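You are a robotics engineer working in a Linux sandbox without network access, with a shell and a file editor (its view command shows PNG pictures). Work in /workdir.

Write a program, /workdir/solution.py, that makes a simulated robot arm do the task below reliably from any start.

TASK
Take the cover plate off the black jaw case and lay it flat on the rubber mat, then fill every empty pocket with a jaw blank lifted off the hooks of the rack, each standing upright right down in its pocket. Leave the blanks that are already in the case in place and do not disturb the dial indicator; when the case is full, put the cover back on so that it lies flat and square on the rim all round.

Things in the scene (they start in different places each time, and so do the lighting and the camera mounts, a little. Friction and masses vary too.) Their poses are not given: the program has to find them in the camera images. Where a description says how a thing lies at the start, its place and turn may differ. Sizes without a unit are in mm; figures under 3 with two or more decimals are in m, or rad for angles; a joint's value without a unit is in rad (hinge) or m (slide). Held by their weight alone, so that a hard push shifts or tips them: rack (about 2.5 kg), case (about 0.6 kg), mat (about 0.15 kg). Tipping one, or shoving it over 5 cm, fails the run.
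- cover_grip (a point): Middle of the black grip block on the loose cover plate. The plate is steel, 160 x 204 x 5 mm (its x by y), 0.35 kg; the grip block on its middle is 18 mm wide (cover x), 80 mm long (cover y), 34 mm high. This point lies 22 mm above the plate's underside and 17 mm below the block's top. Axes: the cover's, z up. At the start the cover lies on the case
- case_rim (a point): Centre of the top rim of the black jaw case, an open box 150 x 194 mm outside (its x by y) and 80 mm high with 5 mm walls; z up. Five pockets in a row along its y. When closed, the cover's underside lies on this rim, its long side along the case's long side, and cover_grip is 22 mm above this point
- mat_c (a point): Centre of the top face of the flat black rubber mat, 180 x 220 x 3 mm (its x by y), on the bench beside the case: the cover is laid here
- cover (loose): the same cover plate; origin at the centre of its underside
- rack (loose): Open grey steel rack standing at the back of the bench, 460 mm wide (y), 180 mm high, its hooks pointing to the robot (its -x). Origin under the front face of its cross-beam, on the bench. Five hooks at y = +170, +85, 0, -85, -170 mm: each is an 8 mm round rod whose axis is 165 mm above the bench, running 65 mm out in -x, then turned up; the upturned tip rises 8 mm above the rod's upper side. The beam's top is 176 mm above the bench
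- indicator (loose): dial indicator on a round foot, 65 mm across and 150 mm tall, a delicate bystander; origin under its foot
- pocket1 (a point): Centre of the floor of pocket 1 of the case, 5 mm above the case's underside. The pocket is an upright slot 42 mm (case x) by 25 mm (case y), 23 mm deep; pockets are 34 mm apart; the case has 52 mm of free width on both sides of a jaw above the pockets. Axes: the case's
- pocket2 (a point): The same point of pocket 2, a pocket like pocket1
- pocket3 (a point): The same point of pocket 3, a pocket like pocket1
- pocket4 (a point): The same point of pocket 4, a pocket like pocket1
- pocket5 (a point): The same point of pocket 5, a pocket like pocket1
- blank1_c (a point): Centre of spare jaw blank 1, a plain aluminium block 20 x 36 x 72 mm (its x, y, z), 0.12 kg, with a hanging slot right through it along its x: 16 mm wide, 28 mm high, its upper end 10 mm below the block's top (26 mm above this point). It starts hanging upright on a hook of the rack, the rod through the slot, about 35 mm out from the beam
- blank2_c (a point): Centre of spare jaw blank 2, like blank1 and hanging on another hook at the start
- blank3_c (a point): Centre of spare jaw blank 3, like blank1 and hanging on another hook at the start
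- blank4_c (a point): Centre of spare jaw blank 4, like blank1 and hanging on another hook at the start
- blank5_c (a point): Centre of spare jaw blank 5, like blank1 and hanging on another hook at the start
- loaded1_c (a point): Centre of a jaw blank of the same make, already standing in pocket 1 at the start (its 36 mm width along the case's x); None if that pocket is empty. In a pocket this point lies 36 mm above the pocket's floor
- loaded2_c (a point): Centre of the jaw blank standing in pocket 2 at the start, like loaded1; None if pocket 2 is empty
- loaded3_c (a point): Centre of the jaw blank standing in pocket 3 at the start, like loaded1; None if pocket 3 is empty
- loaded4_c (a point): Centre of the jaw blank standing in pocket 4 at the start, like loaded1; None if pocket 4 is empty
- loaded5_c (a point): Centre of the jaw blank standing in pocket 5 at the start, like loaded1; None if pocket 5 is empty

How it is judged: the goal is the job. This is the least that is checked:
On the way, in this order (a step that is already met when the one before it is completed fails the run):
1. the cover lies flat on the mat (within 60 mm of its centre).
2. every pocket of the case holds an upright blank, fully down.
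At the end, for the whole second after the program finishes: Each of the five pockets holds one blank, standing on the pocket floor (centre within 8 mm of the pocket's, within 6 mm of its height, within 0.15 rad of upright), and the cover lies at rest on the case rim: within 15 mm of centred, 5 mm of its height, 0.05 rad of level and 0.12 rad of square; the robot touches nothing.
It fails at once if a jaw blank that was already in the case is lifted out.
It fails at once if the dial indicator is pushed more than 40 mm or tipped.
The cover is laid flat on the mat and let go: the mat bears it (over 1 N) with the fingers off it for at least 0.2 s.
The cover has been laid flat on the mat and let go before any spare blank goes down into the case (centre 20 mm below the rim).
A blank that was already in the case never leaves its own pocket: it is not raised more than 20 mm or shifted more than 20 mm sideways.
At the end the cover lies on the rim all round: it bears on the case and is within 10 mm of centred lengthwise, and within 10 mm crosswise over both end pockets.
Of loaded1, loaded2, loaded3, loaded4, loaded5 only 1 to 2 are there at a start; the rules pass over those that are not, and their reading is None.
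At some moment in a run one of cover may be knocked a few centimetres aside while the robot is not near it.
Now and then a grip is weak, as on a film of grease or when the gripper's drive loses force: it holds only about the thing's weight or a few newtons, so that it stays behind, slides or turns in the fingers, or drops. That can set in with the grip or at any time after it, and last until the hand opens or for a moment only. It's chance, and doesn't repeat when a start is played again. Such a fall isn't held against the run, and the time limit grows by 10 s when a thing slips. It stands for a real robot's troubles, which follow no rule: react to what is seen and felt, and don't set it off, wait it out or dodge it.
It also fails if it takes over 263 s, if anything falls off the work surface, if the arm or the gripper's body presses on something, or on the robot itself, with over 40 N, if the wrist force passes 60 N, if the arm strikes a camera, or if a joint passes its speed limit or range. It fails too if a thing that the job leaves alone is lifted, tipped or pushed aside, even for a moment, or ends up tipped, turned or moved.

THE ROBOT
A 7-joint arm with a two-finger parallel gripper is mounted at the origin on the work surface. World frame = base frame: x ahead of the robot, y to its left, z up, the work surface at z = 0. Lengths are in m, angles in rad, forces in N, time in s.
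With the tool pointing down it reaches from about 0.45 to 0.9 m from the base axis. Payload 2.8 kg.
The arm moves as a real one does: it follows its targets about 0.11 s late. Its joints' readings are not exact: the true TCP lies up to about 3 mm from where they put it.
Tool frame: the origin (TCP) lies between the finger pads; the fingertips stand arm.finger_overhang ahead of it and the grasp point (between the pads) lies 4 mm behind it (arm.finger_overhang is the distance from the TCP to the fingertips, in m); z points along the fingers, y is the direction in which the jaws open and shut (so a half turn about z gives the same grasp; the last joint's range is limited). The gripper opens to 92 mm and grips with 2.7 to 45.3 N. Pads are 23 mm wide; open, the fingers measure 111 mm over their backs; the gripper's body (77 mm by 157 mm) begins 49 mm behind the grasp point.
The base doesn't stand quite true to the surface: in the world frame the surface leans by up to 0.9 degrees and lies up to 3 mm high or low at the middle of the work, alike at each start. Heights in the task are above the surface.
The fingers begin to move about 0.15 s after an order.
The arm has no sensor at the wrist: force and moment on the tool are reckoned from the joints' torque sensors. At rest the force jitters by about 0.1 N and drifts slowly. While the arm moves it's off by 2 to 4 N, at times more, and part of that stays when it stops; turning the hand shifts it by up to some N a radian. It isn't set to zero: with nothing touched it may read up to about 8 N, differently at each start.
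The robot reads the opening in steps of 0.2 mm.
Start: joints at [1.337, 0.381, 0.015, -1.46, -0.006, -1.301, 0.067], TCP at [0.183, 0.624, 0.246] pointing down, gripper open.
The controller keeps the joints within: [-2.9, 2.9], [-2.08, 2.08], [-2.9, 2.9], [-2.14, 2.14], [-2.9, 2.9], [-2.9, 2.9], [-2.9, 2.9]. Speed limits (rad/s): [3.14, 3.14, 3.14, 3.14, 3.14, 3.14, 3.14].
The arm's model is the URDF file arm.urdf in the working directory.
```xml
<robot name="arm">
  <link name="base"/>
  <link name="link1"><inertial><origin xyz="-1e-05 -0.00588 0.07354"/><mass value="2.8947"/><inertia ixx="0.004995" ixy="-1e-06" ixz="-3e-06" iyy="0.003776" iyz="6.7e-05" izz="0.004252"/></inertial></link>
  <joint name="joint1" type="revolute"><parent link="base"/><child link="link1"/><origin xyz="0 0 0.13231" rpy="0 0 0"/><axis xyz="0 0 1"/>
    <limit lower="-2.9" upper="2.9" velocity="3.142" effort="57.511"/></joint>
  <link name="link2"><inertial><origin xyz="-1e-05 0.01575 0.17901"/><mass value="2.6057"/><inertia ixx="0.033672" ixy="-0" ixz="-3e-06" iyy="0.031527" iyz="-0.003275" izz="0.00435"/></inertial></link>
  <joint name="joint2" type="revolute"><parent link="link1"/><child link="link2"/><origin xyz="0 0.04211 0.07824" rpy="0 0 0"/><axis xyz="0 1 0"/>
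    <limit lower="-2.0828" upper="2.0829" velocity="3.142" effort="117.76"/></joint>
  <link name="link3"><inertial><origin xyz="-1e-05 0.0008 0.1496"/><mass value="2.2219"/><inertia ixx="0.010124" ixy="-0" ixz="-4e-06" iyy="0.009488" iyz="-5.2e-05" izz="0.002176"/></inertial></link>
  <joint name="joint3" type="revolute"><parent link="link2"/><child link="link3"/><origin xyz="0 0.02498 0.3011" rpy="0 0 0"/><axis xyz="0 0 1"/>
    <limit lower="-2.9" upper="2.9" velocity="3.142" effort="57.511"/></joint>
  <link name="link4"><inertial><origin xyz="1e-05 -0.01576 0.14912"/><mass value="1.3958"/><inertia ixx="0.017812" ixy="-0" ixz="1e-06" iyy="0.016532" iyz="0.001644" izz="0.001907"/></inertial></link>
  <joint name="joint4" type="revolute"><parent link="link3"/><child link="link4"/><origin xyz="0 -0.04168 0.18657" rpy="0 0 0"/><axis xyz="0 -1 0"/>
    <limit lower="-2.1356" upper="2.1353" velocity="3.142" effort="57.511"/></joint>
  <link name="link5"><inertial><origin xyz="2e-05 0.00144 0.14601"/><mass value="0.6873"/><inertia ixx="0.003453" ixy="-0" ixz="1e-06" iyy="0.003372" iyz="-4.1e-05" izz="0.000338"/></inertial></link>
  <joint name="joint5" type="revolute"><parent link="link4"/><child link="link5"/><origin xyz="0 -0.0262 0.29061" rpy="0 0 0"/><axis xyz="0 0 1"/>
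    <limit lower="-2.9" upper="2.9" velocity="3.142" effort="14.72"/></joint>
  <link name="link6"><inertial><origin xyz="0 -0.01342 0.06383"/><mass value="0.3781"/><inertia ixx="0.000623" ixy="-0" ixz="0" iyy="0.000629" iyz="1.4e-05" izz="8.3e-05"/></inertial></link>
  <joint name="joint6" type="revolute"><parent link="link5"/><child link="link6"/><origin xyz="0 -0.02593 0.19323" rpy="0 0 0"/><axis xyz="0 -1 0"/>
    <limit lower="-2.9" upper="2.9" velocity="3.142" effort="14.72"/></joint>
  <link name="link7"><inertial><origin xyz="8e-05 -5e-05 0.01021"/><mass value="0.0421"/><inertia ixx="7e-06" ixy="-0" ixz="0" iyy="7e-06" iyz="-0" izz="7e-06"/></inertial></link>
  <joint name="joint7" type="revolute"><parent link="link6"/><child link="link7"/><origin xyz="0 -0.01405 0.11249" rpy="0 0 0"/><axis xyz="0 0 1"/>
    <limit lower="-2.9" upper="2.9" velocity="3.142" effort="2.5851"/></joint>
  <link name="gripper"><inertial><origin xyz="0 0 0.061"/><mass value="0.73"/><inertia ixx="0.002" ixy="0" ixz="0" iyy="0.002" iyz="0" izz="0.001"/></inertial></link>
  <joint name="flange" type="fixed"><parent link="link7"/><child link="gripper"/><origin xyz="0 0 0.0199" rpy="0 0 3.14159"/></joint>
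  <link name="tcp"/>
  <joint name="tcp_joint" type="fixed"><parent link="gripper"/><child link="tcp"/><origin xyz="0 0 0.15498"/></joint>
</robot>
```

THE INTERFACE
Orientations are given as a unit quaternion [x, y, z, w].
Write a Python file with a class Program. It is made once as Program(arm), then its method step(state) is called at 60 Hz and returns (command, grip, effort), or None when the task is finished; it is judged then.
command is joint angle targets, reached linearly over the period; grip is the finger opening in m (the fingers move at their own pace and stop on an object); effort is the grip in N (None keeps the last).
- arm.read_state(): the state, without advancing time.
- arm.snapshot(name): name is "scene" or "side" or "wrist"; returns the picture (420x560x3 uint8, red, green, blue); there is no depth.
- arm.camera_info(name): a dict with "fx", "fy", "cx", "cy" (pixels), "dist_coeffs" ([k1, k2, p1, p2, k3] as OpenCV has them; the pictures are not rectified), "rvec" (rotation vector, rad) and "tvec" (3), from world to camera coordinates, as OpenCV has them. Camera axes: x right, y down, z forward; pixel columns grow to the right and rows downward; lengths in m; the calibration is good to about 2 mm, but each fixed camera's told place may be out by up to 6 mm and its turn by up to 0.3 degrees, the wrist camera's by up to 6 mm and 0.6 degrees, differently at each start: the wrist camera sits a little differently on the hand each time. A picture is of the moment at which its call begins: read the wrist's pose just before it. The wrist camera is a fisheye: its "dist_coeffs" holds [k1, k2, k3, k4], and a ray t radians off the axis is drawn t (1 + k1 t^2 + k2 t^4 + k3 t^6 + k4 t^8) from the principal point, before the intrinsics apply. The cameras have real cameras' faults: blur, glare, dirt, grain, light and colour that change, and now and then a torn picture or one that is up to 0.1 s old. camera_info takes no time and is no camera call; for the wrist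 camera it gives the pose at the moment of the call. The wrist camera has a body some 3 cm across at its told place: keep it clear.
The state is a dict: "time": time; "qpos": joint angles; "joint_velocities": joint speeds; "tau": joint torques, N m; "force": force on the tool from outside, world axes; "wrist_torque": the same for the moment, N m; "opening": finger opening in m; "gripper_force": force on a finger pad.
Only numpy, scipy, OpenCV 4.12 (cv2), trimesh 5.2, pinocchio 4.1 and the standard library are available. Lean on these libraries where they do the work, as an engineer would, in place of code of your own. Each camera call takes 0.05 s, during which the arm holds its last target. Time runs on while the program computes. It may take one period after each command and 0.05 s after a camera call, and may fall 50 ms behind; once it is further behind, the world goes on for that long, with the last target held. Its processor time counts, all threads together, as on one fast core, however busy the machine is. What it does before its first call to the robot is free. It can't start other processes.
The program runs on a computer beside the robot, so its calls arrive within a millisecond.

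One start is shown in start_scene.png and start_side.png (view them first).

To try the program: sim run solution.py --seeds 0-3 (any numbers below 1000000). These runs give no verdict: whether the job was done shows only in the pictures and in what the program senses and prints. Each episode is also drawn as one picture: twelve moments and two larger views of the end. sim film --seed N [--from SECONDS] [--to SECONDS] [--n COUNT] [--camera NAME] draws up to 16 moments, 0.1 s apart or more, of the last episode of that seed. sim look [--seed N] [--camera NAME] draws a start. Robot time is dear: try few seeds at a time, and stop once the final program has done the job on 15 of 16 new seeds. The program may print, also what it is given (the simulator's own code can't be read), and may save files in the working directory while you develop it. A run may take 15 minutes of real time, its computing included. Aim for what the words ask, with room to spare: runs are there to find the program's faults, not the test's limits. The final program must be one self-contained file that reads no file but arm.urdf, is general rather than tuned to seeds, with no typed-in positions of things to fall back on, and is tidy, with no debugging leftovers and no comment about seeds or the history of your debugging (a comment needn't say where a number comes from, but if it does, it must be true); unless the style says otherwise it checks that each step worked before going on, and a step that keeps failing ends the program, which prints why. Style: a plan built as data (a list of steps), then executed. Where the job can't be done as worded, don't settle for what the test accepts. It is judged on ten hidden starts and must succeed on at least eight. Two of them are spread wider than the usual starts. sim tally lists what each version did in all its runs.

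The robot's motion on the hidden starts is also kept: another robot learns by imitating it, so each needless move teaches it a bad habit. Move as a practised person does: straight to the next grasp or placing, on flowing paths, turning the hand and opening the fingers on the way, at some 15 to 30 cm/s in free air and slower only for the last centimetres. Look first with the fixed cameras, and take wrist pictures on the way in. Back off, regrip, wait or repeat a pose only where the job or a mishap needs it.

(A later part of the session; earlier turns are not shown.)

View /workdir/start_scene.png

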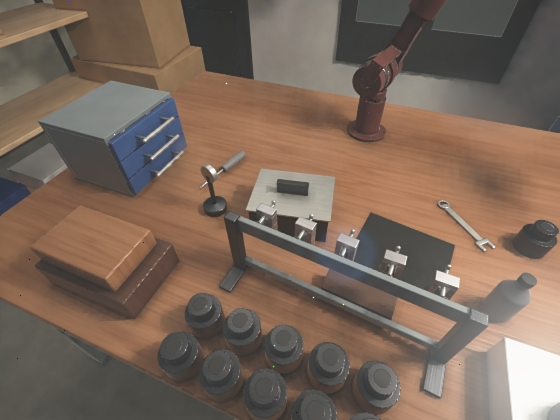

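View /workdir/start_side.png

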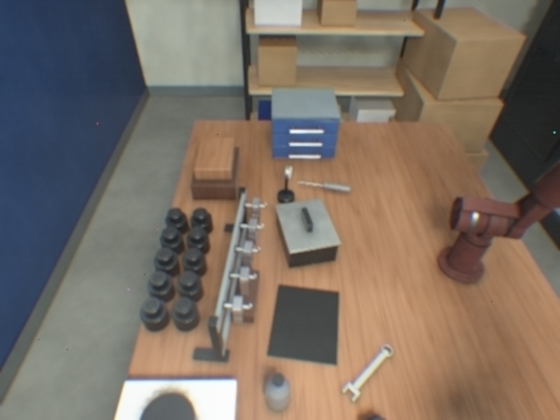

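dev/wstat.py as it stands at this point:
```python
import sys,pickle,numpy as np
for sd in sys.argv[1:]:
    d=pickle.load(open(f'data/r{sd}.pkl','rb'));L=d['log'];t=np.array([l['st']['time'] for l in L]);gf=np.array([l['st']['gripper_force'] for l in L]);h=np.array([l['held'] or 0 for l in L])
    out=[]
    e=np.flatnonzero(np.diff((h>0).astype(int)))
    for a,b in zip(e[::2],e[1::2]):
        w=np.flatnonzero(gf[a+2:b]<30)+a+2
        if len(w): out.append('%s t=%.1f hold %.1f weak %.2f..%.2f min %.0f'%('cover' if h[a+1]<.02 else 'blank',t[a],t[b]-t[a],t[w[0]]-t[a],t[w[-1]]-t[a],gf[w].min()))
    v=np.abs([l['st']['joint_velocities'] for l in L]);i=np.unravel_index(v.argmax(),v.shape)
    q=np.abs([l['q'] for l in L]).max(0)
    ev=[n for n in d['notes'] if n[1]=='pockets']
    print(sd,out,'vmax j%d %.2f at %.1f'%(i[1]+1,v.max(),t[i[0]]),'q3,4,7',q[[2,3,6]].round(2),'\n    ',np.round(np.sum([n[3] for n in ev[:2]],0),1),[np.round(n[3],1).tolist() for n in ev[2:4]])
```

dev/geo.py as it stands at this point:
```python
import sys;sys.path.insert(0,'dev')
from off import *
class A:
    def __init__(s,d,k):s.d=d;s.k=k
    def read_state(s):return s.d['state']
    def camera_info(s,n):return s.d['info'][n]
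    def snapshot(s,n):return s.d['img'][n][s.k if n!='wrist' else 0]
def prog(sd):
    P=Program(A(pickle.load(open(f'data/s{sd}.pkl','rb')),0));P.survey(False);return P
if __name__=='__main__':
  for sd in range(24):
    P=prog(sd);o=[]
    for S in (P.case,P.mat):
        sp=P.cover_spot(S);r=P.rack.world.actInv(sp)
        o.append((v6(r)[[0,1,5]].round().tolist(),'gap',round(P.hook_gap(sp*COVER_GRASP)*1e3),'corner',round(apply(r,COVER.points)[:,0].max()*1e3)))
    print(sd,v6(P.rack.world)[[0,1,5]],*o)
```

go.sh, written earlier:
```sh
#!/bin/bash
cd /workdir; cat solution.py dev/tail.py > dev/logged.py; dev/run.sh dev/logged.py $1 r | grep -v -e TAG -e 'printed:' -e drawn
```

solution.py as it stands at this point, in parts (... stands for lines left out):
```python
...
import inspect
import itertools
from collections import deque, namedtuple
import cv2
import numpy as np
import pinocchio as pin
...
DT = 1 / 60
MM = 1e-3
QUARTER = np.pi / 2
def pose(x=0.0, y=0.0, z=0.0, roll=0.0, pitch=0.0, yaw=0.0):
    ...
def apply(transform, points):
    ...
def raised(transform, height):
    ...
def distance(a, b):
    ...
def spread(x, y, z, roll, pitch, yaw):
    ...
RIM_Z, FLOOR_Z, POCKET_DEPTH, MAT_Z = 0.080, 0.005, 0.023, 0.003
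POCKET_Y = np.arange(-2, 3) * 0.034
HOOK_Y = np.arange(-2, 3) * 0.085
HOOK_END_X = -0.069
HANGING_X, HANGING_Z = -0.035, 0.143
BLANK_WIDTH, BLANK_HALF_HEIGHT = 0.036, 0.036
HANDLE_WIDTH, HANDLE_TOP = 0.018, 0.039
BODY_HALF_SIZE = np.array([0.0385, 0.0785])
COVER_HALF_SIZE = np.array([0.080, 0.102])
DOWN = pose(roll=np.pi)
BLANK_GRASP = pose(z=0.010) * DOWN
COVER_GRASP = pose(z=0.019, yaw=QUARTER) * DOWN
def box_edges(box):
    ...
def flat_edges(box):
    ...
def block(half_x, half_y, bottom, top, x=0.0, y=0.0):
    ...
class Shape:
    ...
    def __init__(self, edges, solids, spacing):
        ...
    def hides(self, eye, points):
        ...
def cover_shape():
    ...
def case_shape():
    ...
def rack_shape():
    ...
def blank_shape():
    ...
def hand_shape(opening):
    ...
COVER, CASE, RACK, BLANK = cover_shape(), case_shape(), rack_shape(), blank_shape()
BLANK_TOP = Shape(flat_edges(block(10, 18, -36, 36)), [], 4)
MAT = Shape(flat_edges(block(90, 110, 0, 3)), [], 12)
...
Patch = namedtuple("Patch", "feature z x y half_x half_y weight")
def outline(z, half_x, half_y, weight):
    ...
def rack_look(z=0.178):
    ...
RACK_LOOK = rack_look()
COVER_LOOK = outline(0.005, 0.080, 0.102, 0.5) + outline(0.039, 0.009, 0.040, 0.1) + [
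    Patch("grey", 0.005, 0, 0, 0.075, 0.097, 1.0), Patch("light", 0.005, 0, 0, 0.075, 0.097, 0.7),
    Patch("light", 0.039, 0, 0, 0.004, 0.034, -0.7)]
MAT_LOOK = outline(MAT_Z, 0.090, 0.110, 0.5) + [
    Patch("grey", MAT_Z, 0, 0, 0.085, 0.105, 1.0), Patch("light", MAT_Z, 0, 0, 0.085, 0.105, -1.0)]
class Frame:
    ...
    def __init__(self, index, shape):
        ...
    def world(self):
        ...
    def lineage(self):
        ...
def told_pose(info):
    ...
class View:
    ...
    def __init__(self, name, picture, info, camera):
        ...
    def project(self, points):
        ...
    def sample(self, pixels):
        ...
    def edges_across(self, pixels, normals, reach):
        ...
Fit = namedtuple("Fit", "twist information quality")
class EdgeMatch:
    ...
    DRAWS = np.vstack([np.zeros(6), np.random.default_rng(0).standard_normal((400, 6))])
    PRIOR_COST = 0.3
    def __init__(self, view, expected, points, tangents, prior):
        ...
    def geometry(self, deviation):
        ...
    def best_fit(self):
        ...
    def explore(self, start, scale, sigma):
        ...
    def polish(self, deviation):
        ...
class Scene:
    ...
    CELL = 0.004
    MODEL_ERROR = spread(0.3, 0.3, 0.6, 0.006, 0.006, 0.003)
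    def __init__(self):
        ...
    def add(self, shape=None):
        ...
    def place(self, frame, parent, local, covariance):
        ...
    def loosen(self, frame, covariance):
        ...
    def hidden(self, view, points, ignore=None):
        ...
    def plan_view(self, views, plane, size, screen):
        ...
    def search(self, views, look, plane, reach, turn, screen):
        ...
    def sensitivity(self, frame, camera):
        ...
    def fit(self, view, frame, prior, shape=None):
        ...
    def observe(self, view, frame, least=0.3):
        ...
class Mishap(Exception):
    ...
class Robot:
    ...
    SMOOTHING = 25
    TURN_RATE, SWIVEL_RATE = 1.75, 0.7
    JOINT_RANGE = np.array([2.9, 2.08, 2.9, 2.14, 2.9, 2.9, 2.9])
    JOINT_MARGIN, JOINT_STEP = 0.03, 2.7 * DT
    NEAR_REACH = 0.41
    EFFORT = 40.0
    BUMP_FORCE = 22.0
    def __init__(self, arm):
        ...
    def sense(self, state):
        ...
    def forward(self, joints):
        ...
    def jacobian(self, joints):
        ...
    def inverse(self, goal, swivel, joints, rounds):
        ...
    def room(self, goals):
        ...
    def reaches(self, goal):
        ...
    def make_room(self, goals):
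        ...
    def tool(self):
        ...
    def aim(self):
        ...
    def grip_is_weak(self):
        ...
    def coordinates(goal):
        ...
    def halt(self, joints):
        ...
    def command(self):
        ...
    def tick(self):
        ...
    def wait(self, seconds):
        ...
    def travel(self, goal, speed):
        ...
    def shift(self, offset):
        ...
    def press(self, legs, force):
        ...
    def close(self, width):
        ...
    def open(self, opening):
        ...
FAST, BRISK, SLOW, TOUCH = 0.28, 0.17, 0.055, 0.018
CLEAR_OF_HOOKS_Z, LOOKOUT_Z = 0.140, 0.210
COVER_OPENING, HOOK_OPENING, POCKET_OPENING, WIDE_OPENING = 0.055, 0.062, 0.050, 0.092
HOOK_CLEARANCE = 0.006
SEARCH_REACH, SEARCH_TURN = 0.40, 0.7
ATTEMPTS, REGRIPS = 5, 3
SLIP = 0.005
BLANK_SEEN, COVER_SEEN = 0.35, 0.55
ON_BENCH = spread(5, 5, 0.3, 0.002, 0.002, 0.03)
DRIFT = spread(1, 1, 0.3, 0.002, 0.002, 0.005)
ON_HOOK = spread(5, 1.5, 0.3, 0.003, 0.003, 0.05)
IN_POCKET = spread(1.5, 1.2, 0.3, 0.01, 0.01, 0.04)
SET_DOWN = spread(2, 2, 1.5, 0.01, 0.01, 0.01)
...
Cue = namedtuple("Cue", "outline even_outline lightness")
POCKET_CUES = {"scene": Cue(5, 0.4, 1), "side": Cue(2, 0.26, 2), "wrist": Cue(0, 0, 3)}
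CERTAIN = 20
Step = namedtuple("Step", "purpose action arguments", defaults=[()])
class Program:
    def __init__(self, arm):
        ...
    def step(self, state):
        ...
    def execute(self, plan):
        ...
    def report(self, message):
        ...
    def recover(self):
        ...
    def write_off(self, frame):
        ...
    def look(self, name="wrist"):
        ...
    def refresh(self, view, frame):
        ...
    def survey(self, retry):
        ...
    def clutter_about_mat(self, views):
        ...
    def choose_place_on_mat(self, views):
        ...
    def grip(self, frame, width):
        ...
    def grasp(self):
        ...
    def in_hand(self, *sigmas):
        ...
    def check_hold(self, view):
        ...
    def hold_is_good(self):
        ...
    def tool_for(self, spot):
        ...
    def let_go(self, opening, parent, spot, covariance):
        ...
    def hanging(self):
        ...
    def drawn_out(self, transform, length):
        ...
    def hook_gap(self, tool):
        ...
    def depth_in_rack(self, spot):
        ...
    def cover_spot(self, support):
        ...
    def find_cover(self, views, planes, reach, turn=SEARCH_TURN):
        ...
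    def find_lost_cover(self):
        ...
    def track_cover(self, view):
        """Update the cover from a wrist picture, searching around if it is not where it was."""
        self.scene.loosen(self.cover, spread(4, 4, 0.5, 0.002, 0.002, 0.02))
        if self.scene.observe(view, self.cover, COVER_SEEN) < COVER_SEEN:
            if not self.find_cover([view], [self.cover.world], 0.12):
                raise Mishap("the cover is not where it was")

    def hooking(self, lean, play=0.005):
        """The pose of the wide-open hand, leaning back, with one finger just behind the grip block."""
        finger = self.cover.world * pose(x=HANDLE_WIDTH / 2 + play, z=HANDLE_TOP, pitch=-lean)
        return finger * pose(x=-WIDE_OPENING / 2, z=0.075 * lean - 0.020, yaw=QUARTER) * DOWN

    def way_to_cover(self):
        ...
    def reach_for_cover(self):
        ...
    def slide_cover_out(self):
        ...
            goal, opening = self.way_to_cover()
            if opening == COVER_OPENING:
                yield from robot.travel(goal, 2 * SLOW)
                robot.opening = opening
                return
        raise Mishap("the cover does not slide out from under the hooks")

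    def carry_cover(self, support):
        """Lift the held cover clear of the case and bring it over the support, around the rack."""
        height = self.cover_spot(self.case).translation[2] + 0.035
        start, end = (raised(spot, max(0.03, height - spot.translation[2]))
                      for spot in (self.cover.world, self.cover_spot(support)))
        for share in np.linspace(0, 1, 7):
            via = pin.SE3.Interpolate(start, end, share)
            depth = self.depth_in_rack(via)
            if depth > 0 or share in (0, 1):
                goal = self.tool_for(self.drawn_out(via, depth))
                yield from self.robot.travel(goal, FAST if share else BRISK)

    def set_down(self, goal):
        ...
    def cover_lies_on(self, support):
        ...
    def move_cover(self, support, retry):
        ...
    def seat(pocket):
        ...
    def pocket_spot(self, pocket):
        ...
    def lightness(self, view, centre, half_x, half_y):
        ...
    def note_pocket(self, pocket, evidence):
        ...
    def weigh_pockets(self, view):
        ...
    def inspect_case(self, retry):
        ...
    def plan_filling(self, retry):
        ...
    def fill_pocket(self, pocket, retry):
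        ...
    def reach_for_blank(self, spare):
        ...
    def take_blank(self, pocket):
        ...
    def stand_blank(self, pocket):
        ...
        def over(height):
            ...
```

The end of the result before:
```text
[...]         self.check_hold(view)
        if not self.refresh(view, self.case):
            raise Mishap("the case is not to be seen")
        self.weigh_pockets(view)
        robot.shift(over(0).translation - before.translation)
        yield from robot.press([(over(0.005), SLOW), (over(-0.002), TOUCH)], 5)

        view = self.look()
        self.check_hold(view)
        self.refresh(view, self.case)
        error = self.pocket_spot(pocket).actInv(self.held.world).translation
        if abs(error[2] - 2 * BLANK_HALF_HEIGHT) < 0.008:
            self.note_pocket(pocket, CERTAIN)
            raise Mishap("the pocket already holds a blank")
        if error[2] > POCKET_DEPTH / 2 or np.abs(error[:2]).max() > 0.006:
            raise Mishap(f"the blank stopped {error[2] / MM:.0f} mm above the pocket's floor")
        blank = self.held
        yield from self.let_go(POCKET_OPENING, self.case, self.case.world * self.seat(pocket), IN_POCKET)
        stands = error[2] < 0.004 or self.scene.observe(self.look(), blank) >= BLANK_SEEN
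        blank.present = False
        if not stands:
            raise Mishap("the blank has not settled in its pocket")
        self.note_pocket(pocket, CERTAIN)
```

```bash
cd /workdir && python3 dev/wstat.py 5 9 10 11 12 13 14 15 16 17 18 19 20 21 | grep '^  '
```

```text
     [ 2.5 -0.9  2.1 -1.2 -1.8] [[0.0, 0.0, 1.1, -1.2, -1.2], [0.0, 0.0, 0.0, 0.0, -1.2]]
     [-2.3 -2.2 -1.8 -1.   3.3] [[0.0, -0.8, -1.2, -1.2, 1.2], [0.0, 0.0, -0.9, -1.2, 1.2]]
     [-2.7 -1.9 -1.8 -1.7  2.7] [[0.0, 0.0, -1.4, -1.7, 1.9], [0.0, 0.0, 0.0, 0.0, 0.0]]
     [-2.6  4.  -2.1 -1.5 -1.2] [[0.0, 1.2, -1.2, -1.2, -0.4], [0.0, 0.0, 0.0, -0.7, -1.2]]
     [-2.7 -2.   3.  -0.1 -2.1] [[0.0, -1.2, 0.8, -1.2, -1.2], [0.0, 0.0, -0.0, -1.2, -1.2]]
     [ 2.2 -1.7 -1.9 -1.6 -1.9] [[0.0, 0.0, -1.2, -1.2, -1.2], [0.0, 0.0, 0.0, -1.0, -1.2]]
     [-2.6  2.3 -1.7  2.7 -1.8] [[0.0, 1.2, -1.2, 1.2, -0.2], [0.0, 0.0, 0.0, 1.2, -1.2]]
     [ 3.6 -2.3 -2.4  3.8 -2.1] [[0.0, 0.0, -1.2, 0.8, -1.2], [0.0, 0.0, 0.0, 0.2, -1.2]]
     [-2.9 -2.6 -2.   0.9 -1.6] [[-2.0, -1.8, -1.4, 0.3, -1.3], [-1.2, -1.2, -1.2, 1.0, -0.6]]
     [-1.6  3.4 -1.7 -1.9 -2.6] [[0.0, 1.2, -1.2, -1.2, -1.2], [0.0, 0.0, 0.0, -1.2, -1.2]]
     [-1.9 -1.7 -1.8  3.8  4.1] [[0.0, -0.3, -1.2, 1.2, 1.2], [0.0, 0.0, -0.5, 1.2, 1.2]]
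     [-2.  -0.6 -0.9 -1.3  3.9] [[0.0, -1.2, -1.2, -1.2, 1.2], [0.0, 0.0, -1.2, -1.2, 0.6]]
     [-3.  -1.4  2.6  2.9 -2. ] [[0.0, -0.9, 1.2, 1.2, -0.3], [0.0, 0.0, 1.2, 1.2, -1.2]]
     [-1.3  1.5 -1.7 -1.7 -1.4] [[0.0, 1.2, -1.2, -0.9, -1.2], [0.0, 0.0, 0.0, -0.9, -1.2]]
```

```bash
cd /workdir && md5sum solution.py && sim run solution.py --seeds 100-103; sim tally | tail -2
```

```text
5a529a83e62f8273a22f4ce73c55d7e3  solution.py
seed 100: ran (35.57 s, 0.1 s of it while the program computed)
  peaks (forces smoothed over 0.04 s; joint_speed as a share of its limit): {'wrist_N': 10.05, 'joint_speed': 0.68}
  printed:
    34.3 s: done: the case is full and closed
seed 101: ran (41.88 s, 0.27 s of it while the program computed)
  peaks (forces smoothed over 0.04 s; joint_speed as a share of its limit): {'wrist_N': 13.43, 'joint_speed': 0.7}
  printed:
    40.6 s: done: the case is full and closed
seed 102: ran (43.77 s, 0.13 s of it while the program computed)
  peaks (forces smoothed over 0.04 s; joint_speed as a share of its limit): {'wrist_N': 9.85, 'joint_speed': 0.69}
  printed:
    42.5 s: done: the case is full and closed
seed 103: ran (41.69 s, 0.21 s of it while the program computed)
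  peaks (forces smoothed over 0.04 s; joint_speed as a share of its limit): {'wrist_N': 7.31, 'joint_speed': 0.67}
  printed:
    40.4 s: done: the case is full and closed
seed 100 drawn, picture: /workdir/pics/film_65_100.png
seed 101 drawn, picture: /workdir/pics/film_65_101.png
seed 102 drawn, picture: /workdir/pics/film_65_102.png
seed 103 drawn, picture: /workdir/pics/film_65_103.png
4 run
version 13, dev/logged.py: 1 runs, on seeds 5; peak wrist force 12 N, highest fall 0 mm, largest shift of a thing to be left alone 0 mm
version 14, solution.py as it stands: 4 runs, on seeds 100-103; peak wrist force 13 N, highest fall 0 mm, largest shift of a thing to be left alone 0 mm
```

```bash
cd /workdir && cat > dev/verify.py <<'E'
import sys,subprocess,re,glob,cv2,numpy as np,os
rows=[]
for a in sys.argv[1:]:
    sd,T=a.split(':');T=float(T)
    o=subprocess.run(f'sim film --seed {sd} --from {T-6.6:.1f} --to {T-5.9:.1f} --n 2 --camera side',shell=True,capture_output=True,text=True).stdout
    im=cv2.imread(re.search(r'/workdir/\S+png',o)[0]);print(im.shape)
    f=cv2.imread(max(glob.glob(f'pics/film_*_{sd}.png'),key=os.path.getmtime))
    im=im[:,:im.shape[1]];h=450;im=cv2.resize(im,None,fx=h/im.shape[0],fy=h/im.shape[0])[:,600:1200]
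    row=np.hstack([im,f[675:1125]]);cv2.putText(row,sd,(5,40),0,1,(0,255,255),2);rows.append(row)
cv2.imwrite('pics/verify.png',np.vstack(rows))
E
python3 dev/verify.py 100:35.57 101:41.88 102:43.77 103:41.69
```

View /workdir/pics/verify.png

```text
(450, 1200, 3)
(450, 1200, 3)
(450, 1200, 3)
(450, 1200, 3)
```

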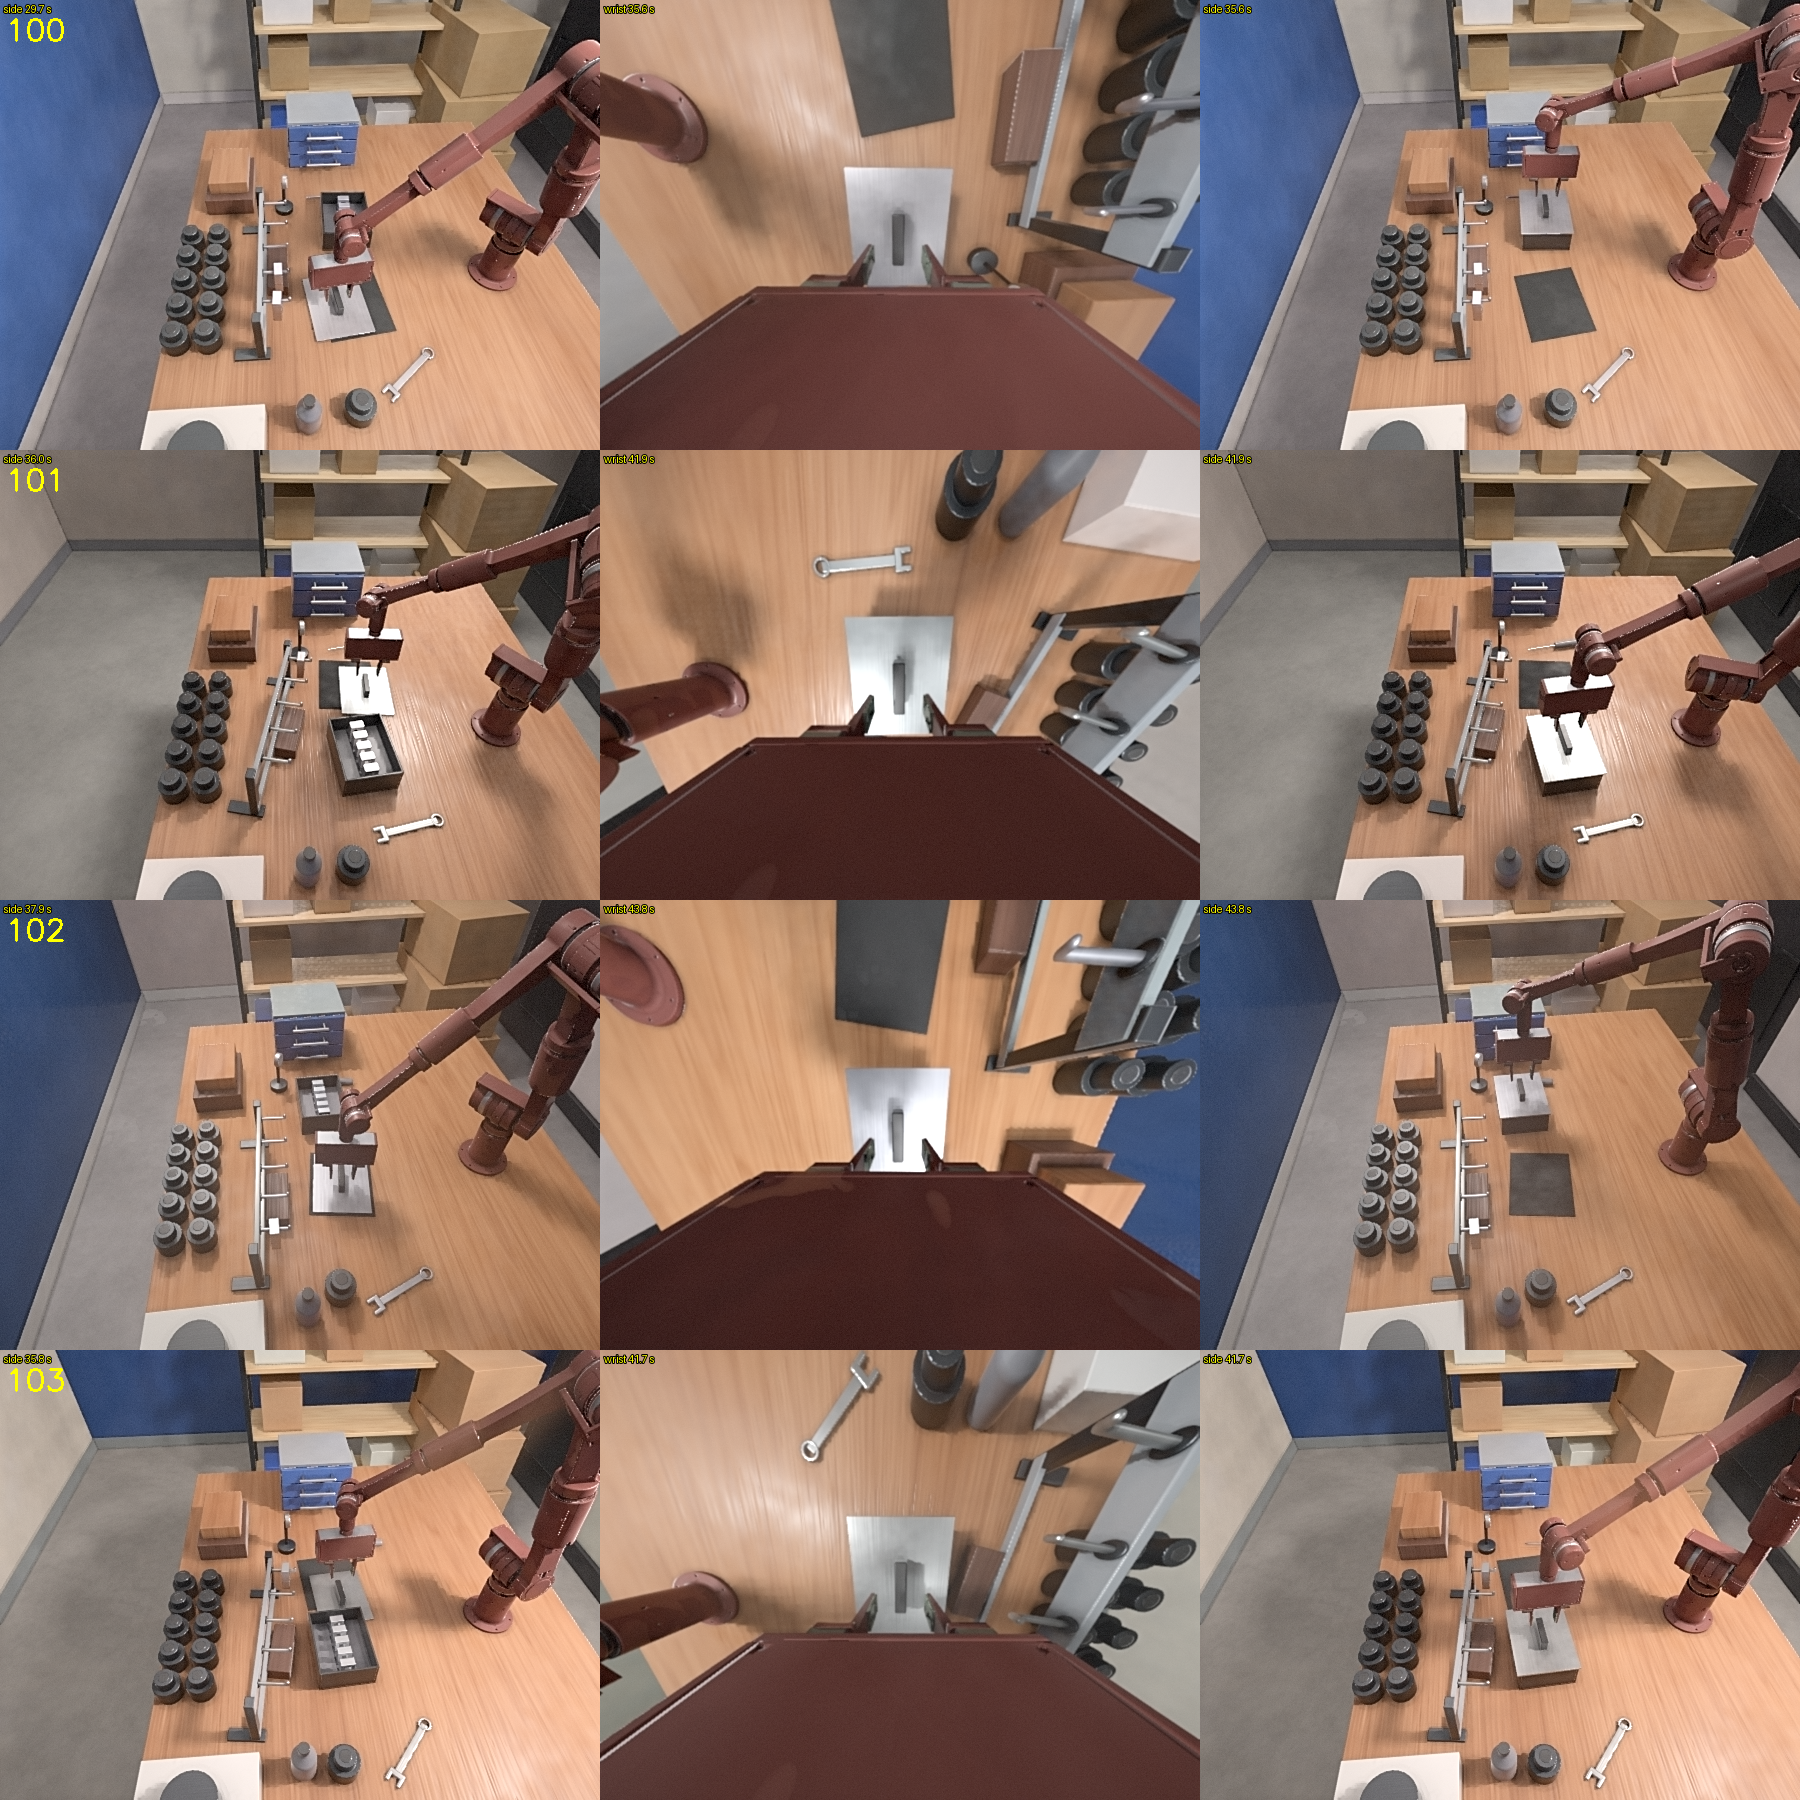

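```bash
cd /workdir && cat > dev/reach.py <<'E'
import sys;sys.path.insert(0,'dev')
from geo import *
P=prog(1);R=P.robot;np.set_printoptions(precision=2)
R.swivel=0.02
for y in(0,-.15,.15):
  for r in(.42,.40,.39,.38,.37,.36,.35,.34,.32):
    x=np.sqrt(r*r-y*y);g=pose(x,y,.003)*COVER_GRASP;m,sw=R.room([g]);print(y,r,'margin %.3f swivel %.2f'%(m,sw),R.inverse(g,sw,R.joints,30))
print([round(np.hypot(*prog(s).mat.world.translation[:2])*1e3) for s in range(24)])
E
python3 dev/reach.py; python3 - <<'E'
import pickle,numpy as np
for s in range(22):
    d=pickle.load(open(f'/workdir/data/r{s}.pkl','rb'));S=[n for n in d['notes'] if n[1]=='search']
    late=[n for n in S if n[0]>15]
    if late: print(s,np.round(late[0][3][:2]-S[1][3][:2]))
E
```

```text
0 0.42 margin 0.037 swivel -0.73 [ 0.74  0.46 -0.73 -2.1   0.46 -0.74 -1.86]
0 0.4 margin 0.035 swivel -1.03 [ 0.96  0.65 -1.03 -2.11  0.77 -0.83 -2.12]
0 0.39 margin 0.043 swivel -1.33 [ 1.06  1.02 -1.33 -2.1   1.17 -1.12 -2.44]
0 0.38 margin 0.021 swivel -1.33 [ 1.08  1.   -1.33 -2.12  1.16 -1.1  -2.44]
0 0.37 margin -0.002 swivel -1.33 [ 1.1   0.99 -1.33 -2.14  1.16 -1.09 -2.44]
0 0.36 margin -0.024 swivel -1.33 [ 1.11  0.97 -1.33 -2.16  1.15 -1.07 -2.44]
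0 0.35 margin -0.046 swivel -1.33 [ 1.13  0.95 -1.33 -2.19  1.14 -1.05 -2.43]
0 0.34 margin -0.068 swivel -1.33 [ 1.15  0.93 -1.33 -2.21  1.13 -1.03 -2.43]
0 0.32 margin -0.112 swivel -1.33 [ 1.19  0.88 -1.33 -2.25  1.1  -0.99 -2.41]
-0.15 0.42 margin 0.037 swivel -0.73 [ 0.37  0.46 -0.73 -2.1   0.46 -0.74 -2.22]
-0.15 0.4 margin 0.035 swivel -1.03 [ 0.57  0.65 -1.03 -2.11  0.77 -0.83 -2.5 ]
-0.15 0.39 margin 0.043 swivel -1.33 [ 0.67  1.02 -1.33 -2.1   1.17 -1.12 -2.84]
-0.15 0.38 margin 0.021 swivel -1.33 [ 0.67  1.   -1.33 -2.12  1.16 -1.1  -2.85]
-0.15 0.37 margin -0.002 swivel -1.33 [ 0.68  0.99 -1.33 -2.14  1.16 -1.09 -2.86]
-0.15 0.36 margin -0.024 swivel -1.33 [ 0.68  0.97 -1.33 -2.16  1.15 -1.07 -2.87]
-0.15 0.35 margin -0.046 swivel -1.33 [ 1.57 -0.99 -1.33 -2.33 -0.99 -1.34 -0.81]
-0.15 0.34 margin -0.068 swivel -1.33 [ 1.53 -0.95 -1.33 -2.35 -0.96 -1.29 -0.84]
-0.15 0.32 margin -0.112 swivel -1.33 [ 1.46 -0.84 -1.33 -2.39 -0.89 -1.19 -0.9 ]
0.15 0.42 margin 0.037 swivel -0.73 [ 1.1   0.46 -0.73 -2.1   0.46 -0.74 -1.49]
0.15 0.4 margin 0.035 swivel -1.03 [ 1.34  0.65 -1.03 -2.11  0.77 -0.83 -1.73]
0.15 0.39 margin 0.043 swivel -1.33 [ 1.46  1.02 -1.33 -2.1   1.17 -1.12 -2.05]
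0.15 0.38 margin 0.021 swivel -1.33 [ 1.49  1.   -1.33 -2.12  1.16 -1.1  -2.04]
0.15 0.37 margin -0.002 swivel -1.33 [ 1.51  0.99 -1.33 -2.14  1.16 -1.09 -2.02]
0.15 0.36 margin -0.024 swivel -1.33 [ 1.54  0.97 -1.33 -2.16  1.15 -1.07 -2.01]
0.15 0.35 margin -0.046 swivel -1.33 [ 1.57  0.95 -1.33 -2.19  1.14 -1.05 -1.99]
0.15 0.34 margin -0.068 swivel -1.33 [ 1.61  0.93 -1.33 -2.21  1.13 -1.03 -1.97]
0.15 0.32 margin -0.112 swivel -1.33 [ 1.67  0.88 -1.33 -2.25  1.1  -0.99 -1.92]
[539, 507, 500, 455, 426, 544, 529, 422, 464, 481, 428, 445, 487, 449, 492, 507, 440, 482, 486, 473, 498, 506, 492, 466]
2 [6. 2.]
5 [116.  12.]
6 [ 2. 69.]
7 [-69.  22.]
8 [26. 44.]
9 [-0.  3.]
10 [3. 5.]
11 [-15.  39.]
12 [22. 37.]
13 [2. 2.]
14 [ 15. -55.]
15 [-1. -0.]
16 [0. 1.]
17 [-35. -46.]
18 [66.  5.]
19 [48. 34.]
20 [3. 1.]
21 [1. 3.]
```

```bash
cd /workdir && cp solution.py dev/sol_v14.py && python3 - <<'E'
s=open('solution.py').read()
a=s.index("    def hooking(self");b=s.index("    def carry_cover(self")
s=s[:a]+'''    def has_room(self, tool):
        return self.hook_gap(tool) > HOOK_CLEARANCE and self.robot.reaches(tool)

    def hooking(self, side, lean=0.0, play=0.005):
        """The wide-open hand with one finger at the grip block's far (1) or near (-1) side, leaning away."""
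        finger = self.cover.world * pose(x=side * (HANDLE_WIDTH / 2 + play), z=HANDLE_TOP, pitch=-side * lean)
        return finger * pose(x=-side * WIDE_OPENING / 2, z=0.075 * lean - 0.020, yaw=QUARTER) * DOWN

    def way_to_cover(self):
        """The tool pose to go for, and the side to hook if the hooks or the base are too near to grip."""
        grasp = self.cover.world * COVER_GRASP
        if self.has_room(grasp):
            return grasp, 0
        side = -1 if self.hook_gap(grasp) > HOOK_CLEARANCE else 1
        for lean in np.linspace(0, 0.25, 11):
            if self.has_room(self.hooking(side, lean)):
                return self.hooking(side, lean), side
        if side > 0:
            raise Mishap("the cover lies too far under the rack")
        return grasp, 0

    def reach_for_cover(self):
        """Come down over the cover's grip block, looking on the way in."""
        robot = self.robot
        goal, side = self.way_to_cover()
        for _ in range(3):
            robot.make_room([goal])
            rise = max(0.08, CLEAR_OF_HOOKS_Z - goal.translation[2])
            above = goal * pose(z=rise / goal.rotation[2, 2])
            if robot.point[2] < CLEAR_OF_HOOKS_Z and distance(robot.aim, above) > 0.1:
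                yield from robot.travel(raised(robot.aim, CLEAR_OF_HOOKS_Z - robot.point[2]), FAST)
            robot.opening = WIDE_OPENING if side else COVER_OPENING
            yield from robot.travel(above, FAST)
            yield from robot.travel(goal * pose(z=-0.036), BRISK)
            view = self.look()
            self.track_cover(view)
            self.scene.observe(view, self.hand)
            expected = goal
            goal, side = self.way_to_cover()
            if distance(goal, expected) < 0.012:
                break
        robot.make_room([goal])
        yield from robot.travel(goal * pose(z=-0.012), BRISK)
        if side:
            yield from robot.travel(goal, SLOW)
            yield from self.slide_cover(side)

    def slide_cover(self, side):
        """Slide the hooked cover, keeping the finger's height, until the hand has room to grip it."""
        robot = self.robot
        height = (robot.aim * pose(y=side * WIDE_OPENING / 2)).translation[2]
        for _ in range(3):
            for length in np.arange(0, 0.1, 0.005):
                if self.has_room(self.cover.world * pose(x=-side * length) * COVER_GRASP):
                    break
            self.scene.place(self.cover, self.bench, self.cover.local * pose(x=-side * length), SET_DOWN)
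            goal = self.hooking(side, play=-0.015)
            robot.make_room([goal, self.cover.world * COVER_GRASP])
            yield from robot.travel(raised(goal, height - goal.translation[2]), 1.5 * SLOW)
            yield from robot.wait(0.3)
            self.track_cover(self.look())
            if self.has_room(self.cover.world * COVER_GRASP):
                yield from robot.travel(self.cover.world * COVER_GRASP, 2 * SLOW)
                robot.opening = COVER_OPENING
                return
        raise Mishap("the cover does not slide to where it can be gripped")

'''+s[b:]
s=s.replace('''            self.scene.place(self.cover, self.bench, self.cover.local * pose(x=-side * length), SET_DOWN)
            goal = self.hooking(side, play=-0.015)
''','''            lay = self.cover.local * pose(x=-side * (length + 0.010))
            self.scene.place(self.cover, self.bench, lay, SET_DOWN)
            goal = self.hooking(side, play=-0.006)  # The arm gives under the load.
''')
open('solution.py','w').write(s)
E
dev/go.sh 7; python3 dev/view.py 7 24 50 | tail -34; python3 dev/wstat.py 7
```

```text
seed 7: ran (43.32 s, 0.2 s of it while the program computed)
  peaks (forces smoothed over 0.04 s; joint_speed as a share of its limit): {'wrist_N': 13.69, 'joint_speed': 0.68}
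    42.0 s: done: the case is full and closed
1 run
      spare3  q=0.60 d [ 0.3  0.  -0.  -0.1 -0.1 -0. ] local [  1.   -0.1  10.4 179.8   0.    0.1]
      spare3  q=0.60 d [ 0.2 -0.  -0.3 -0.1 -0.3 -0. ] local [  0.9  -0.1  10.7 179.8   0.3   0.1]
      spare3  q=0.61 d [ 0.3 -0.   0.  -0.3 -0.1 -0. ] local [  1.1  -0.1  10.4 179.7   0.1   0.1]
28 32.04 wrist stand_blank [ 421.2 -112.6  145.3    0.2   -0.4   83. ] gf 40
      spare3  q=0.54 d [ 0.  -0.   0.3 -0.  -0.3  0. ] local [  1.   -0.   10.1 179.8   0.3   0. ]
      spare3  q=0.50 d [ 0.1 -0.   0.6 -0.  -0.2  0. ] local [  1.1  -0.    9.7 179.8   0.2   0. ]
      spare3  q=0.53 d [ 0.1 -0.1  0.4 -0.1 -0.2  0.1] local [  1.   -0.   10.  179.8   0.3  -0. ]
      case    q=0.45 d [ 0.2  0.1  2.9 -0.2  0.1 -0.3] local [-132.1 -145.8    3.1   -0.2    0.1   -6.6]
29 33.61 wrist stand_blank [ 421.4 -113.7   51.6    0.2   -0.1   83.7] gf 40
      spare3  q=0.60 d [-0.1  0.   0.2  0.  -0.   0. ] local [  0.9  -0.1  10.  179.9   0.2  -0. ]
      spare3  q=0.60 d [0.2 0.  0.8 0.  0.1 0. ] local [  1.2  -0.1   9.4 179.8   0.1  -0. ]
      spare3  q=0.60 d [-0.  -0.   0.3  0.  -0.1  0. ] local [  1.   -0.    9.9 179.9   0.2  -0.1]
      case    q=0.61 d [ 0.2  0.5 -0.   0.1  0.  -0.1] local [-132.  -145.8    0.2    0.1    0.1   -6.4]
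30 33.88 scene move_cover [ 421.2 -113.5   51.2    0.2   -0.1   83.6] gf 0
      cover   q=0.64 d [-1.7 -0.6 -0.6  0.1  1.   0.7] local [-215.1  148.4    2.4    0.1    1.     3.1]
31 33.92 side move_cover [ 421.2 -113.5   51.2    0.3   -0.1   83.6] gf 0
      cover   q=0.47 d [ 1.1 -1.8 -0.3  0.1 -0.5 -0.2] local [-213.3  147.     2.4    0.3    0.5    2.9]
32 35.74 wrist reach_for_cover [369.9 150.3 111.7   0.5  -0.7  93.1] gf 0
      cover   q=0.74 d [ 1.9 -2.7  2.6 -0.8 -0.7  0.2] local [-211.7  145.5    5.5   -0.6   -0.     3.1]
      hand    q=0.76 d [-0.1  0.1 -0.1  0.1  0.  -0.1] local [ 370.1  150.2  112.7 -179.4   -0.7   93.2]
33 36.98 wrist slide_cover [401.8 148.8  23.8   0.9   0.2  93. ] gf 3
      cover   q=0.65 d [-3.3  0.  -0.1  0.2  0.1 -1.5] local [-185.2  147.2    2.9   -0.2    0.2    1.6]
34 38.01 wrist grip [366.6 147.7  25.2  -0.2   0.1  91.6] gf 40
      cover   q=0.61 d [ 0.2  0.   0.6  0.1 -0.1 -0.2] local [  -0.4    0.2   18.5 -179.9    0.1   90.2]
35 38.42 wrist hold_is_good [363.5 143.8  37.9   0.3   0.2  91.1] gf 40
      cover   q=0.72 d [ 0.   0.1 -0.2  0.1  0.1  0.1] local [  -0.3    0.1   19.  -179.8   -0.1   90. ]
      cover   q=0.74 d [ 0.   0.  -0.6  0.5  0.1  0.1] local [  -0.4    0.1   19.3 -179.4   -0.1   90. ]
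      cover   q=0.73 d [ 0.1  0.1 -0.4  0.2  0.3  0.1] local [  -0.3    0.2   19.1 -179.7   -0.3   90. ]
36 39.96 wrist move_cover [406.3 -99.1 134.5   0.3  -0.3  84.9] gf 40
      cover   q=0.70 d [ 0.   0.3 -0.2 -0.   0.1  0.1] local [  -0.1    0.1   19.1 -179.8   -0.1   90. ]
      cover   q=0.70 d [ 0.1  0.3 -0.4  0.   0.1  0. ] local [  -0.1    0.2   19.3 -179.8   -0.1   90. ]
      cover   q=0.70 d [ 0.1  0.3 -0.2 -0.1  0.1  0.1] local [  -0.1    0.2   19.1 -179.8   -0.2   90. ]
37 41.04 wrist move_cover [ 418.1 -145.3  100.    -0.    -0.1   83.5] gf 0
      cover   q=0.73 d [ 0.4  0.1 -0.9 -0.   0.   0.1] local [-131.6 -145.7   79.3   -0.1    0.1   -6.3]
7 [] vmax j7 2.14 at 28.2 q3,4,7 [1.18 2.11 2.3 ] 
     [-2.1 -1.  -0.2 -1.4  2.6] [[0.0, 0.2, -1.2, -1.2, 1.2], [0.0, 0.0, -0.0, -1.2, 1.2]]
```

```bash
cd /workdir && sim film --seed 7 --from 34.5 --to 40 --n 12 --camera side; python3 dev/plot.py data/r7.pkl 33 42
```

View /workdir/pics/plot.png

```text
picture: /workdir/pics/part_5_7.png
```

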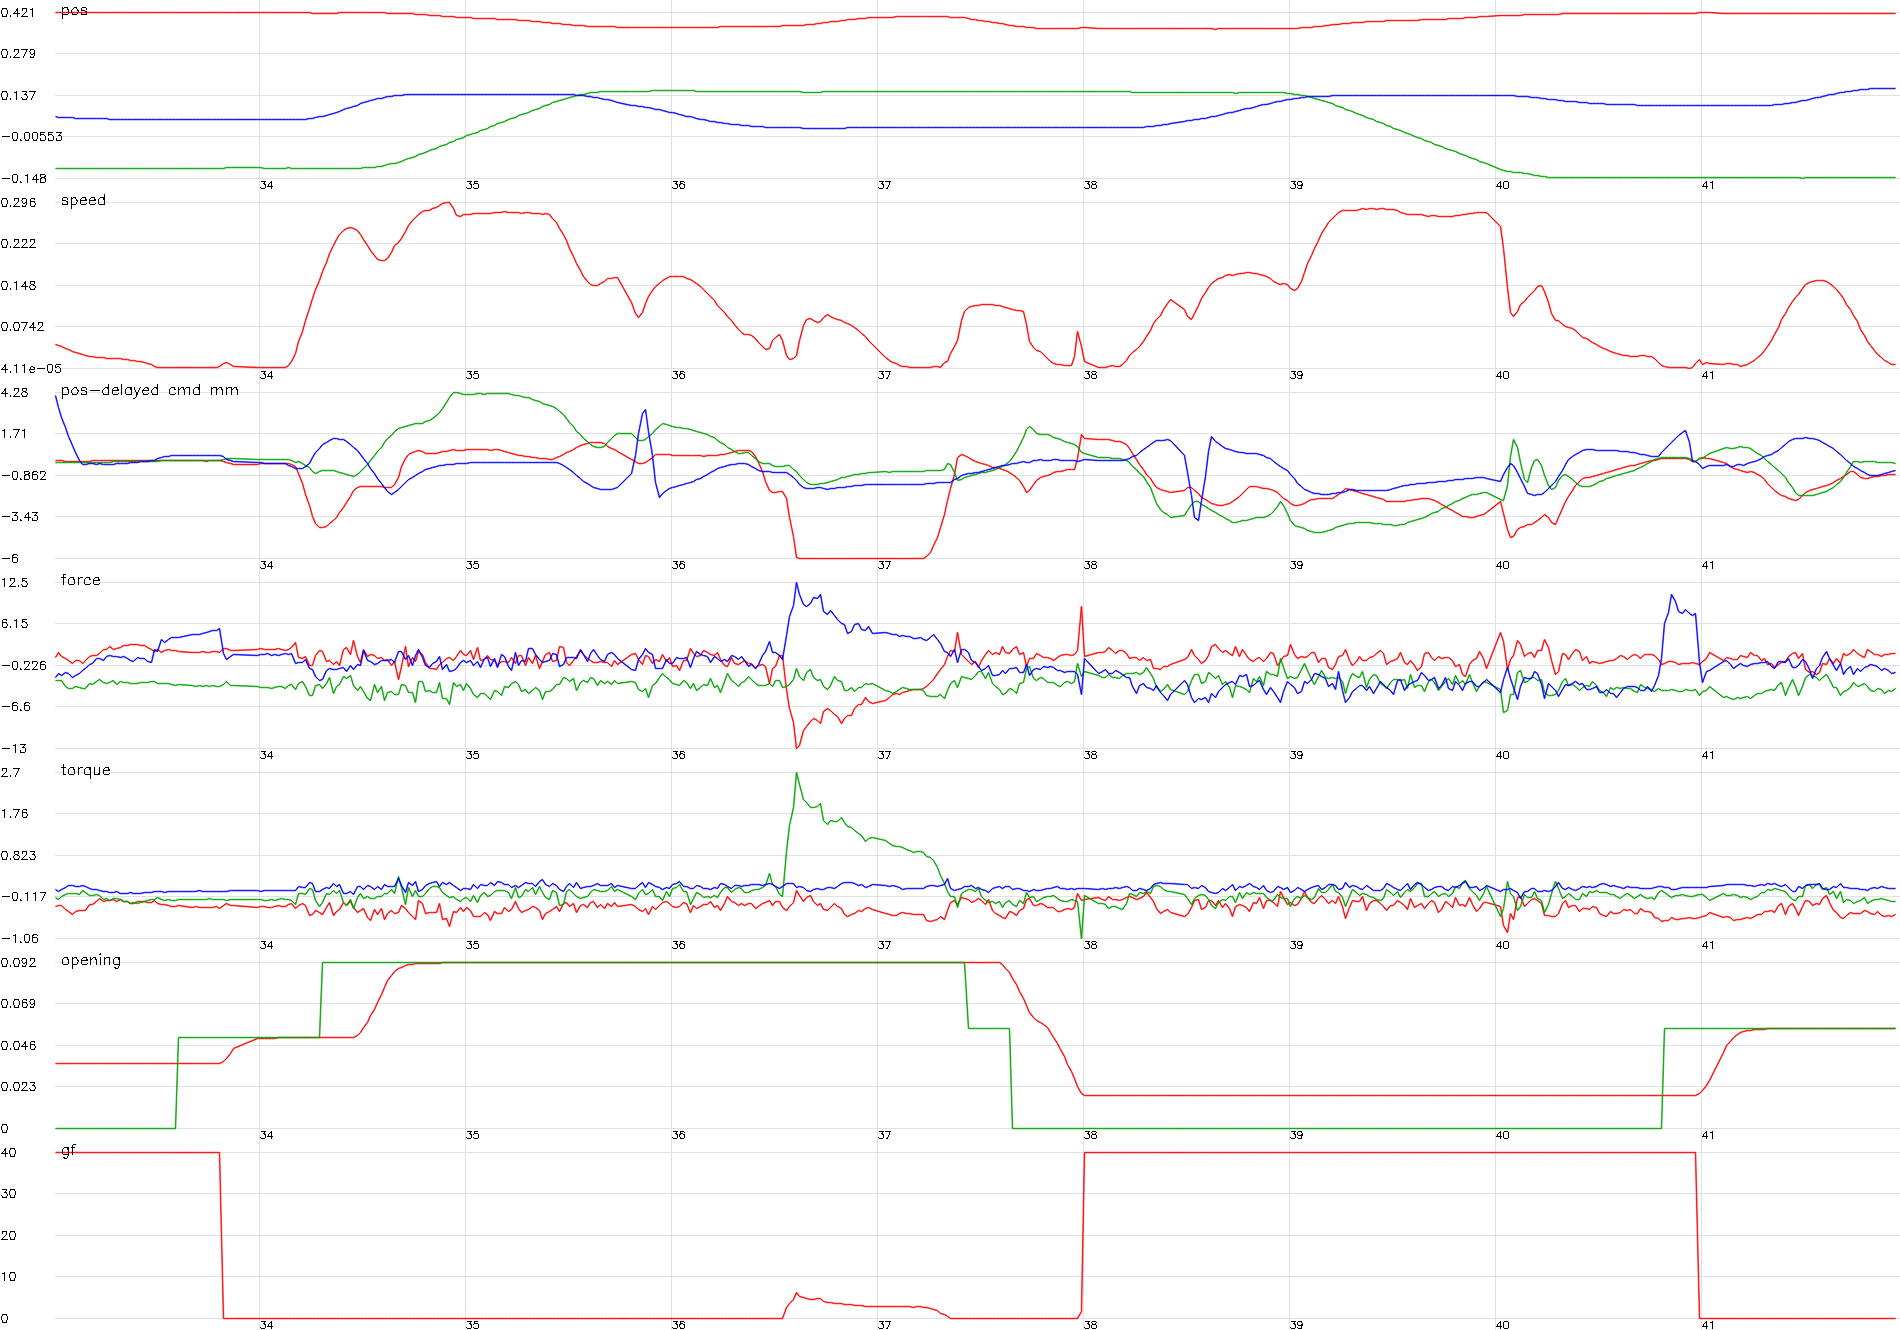

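```bash
cd /workdir && python3 - <<'E'
s=open('solution.py').read()
a='''            yield from robot.travel(goal, SLOW)
            yield from self.slide_cover(side)
'''
assert s.count(a)==1
s=s.replace(a,'''            yield from robot.travel(goal, SLOW)
            yield from robot.wait(0.15)
            yield from self.slide_cover(side)
''')
open('solution.py','w').write(s)
E
cat > dev/knock.py <<'E'
import sys;sys.path.insert(0,'dev')
from geo import *
from collections import Counter
C=Counter();tm=0
for sd in range(24):
    P=prog(sd);R=P.robot;base=P.cover_spot(P.mat)
    R.joints=R.inverse(P.pocket_spot(4)*BLANK_GRASP,R.swivel,R.joints,30)
    for mag in(.05,.08):
      for a in np.arange(16)*np.pi/8:
        P.cover.local=P.bench.world.actInv(pose(mag*np.cos(a),mag*np.sin(a))*base);t=time.process_time()
        try:
            g,side=P.way_to_cover();k=(mag,side,P.has_room(g))
            if not k[2]: print(sd,mag,round(np.degrees(a)),'fallback',R.room([g]),v6(P.cover.world))
        except Mishap as m: k=(mag,'mishap');print(sd,mag,round(np.degrees(a)),m,v6(P.rack.world.actInv(P.cover.world)))
        C[k]+=1;tm=max(tm,time.process_time()-t)
print(C,tm)
E
python3 dev/knock.py
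```

```text
0 0.08 22 the cover lies too far under the rack [ -72.4 -209.2    2.9    0.     0.    -0.8]
Counter({(0.05, 0, np.True_): 340, (0.08, 0, np.True_): 283, (0.08, 1, np.True_): 73, (0.05, 1, np.True_): 36, (0.08, -1, np.True_): 27, (0.05, -1, np.True_): 8, (0.08, 'mishap'): 1}) 0.02685293300000069
```

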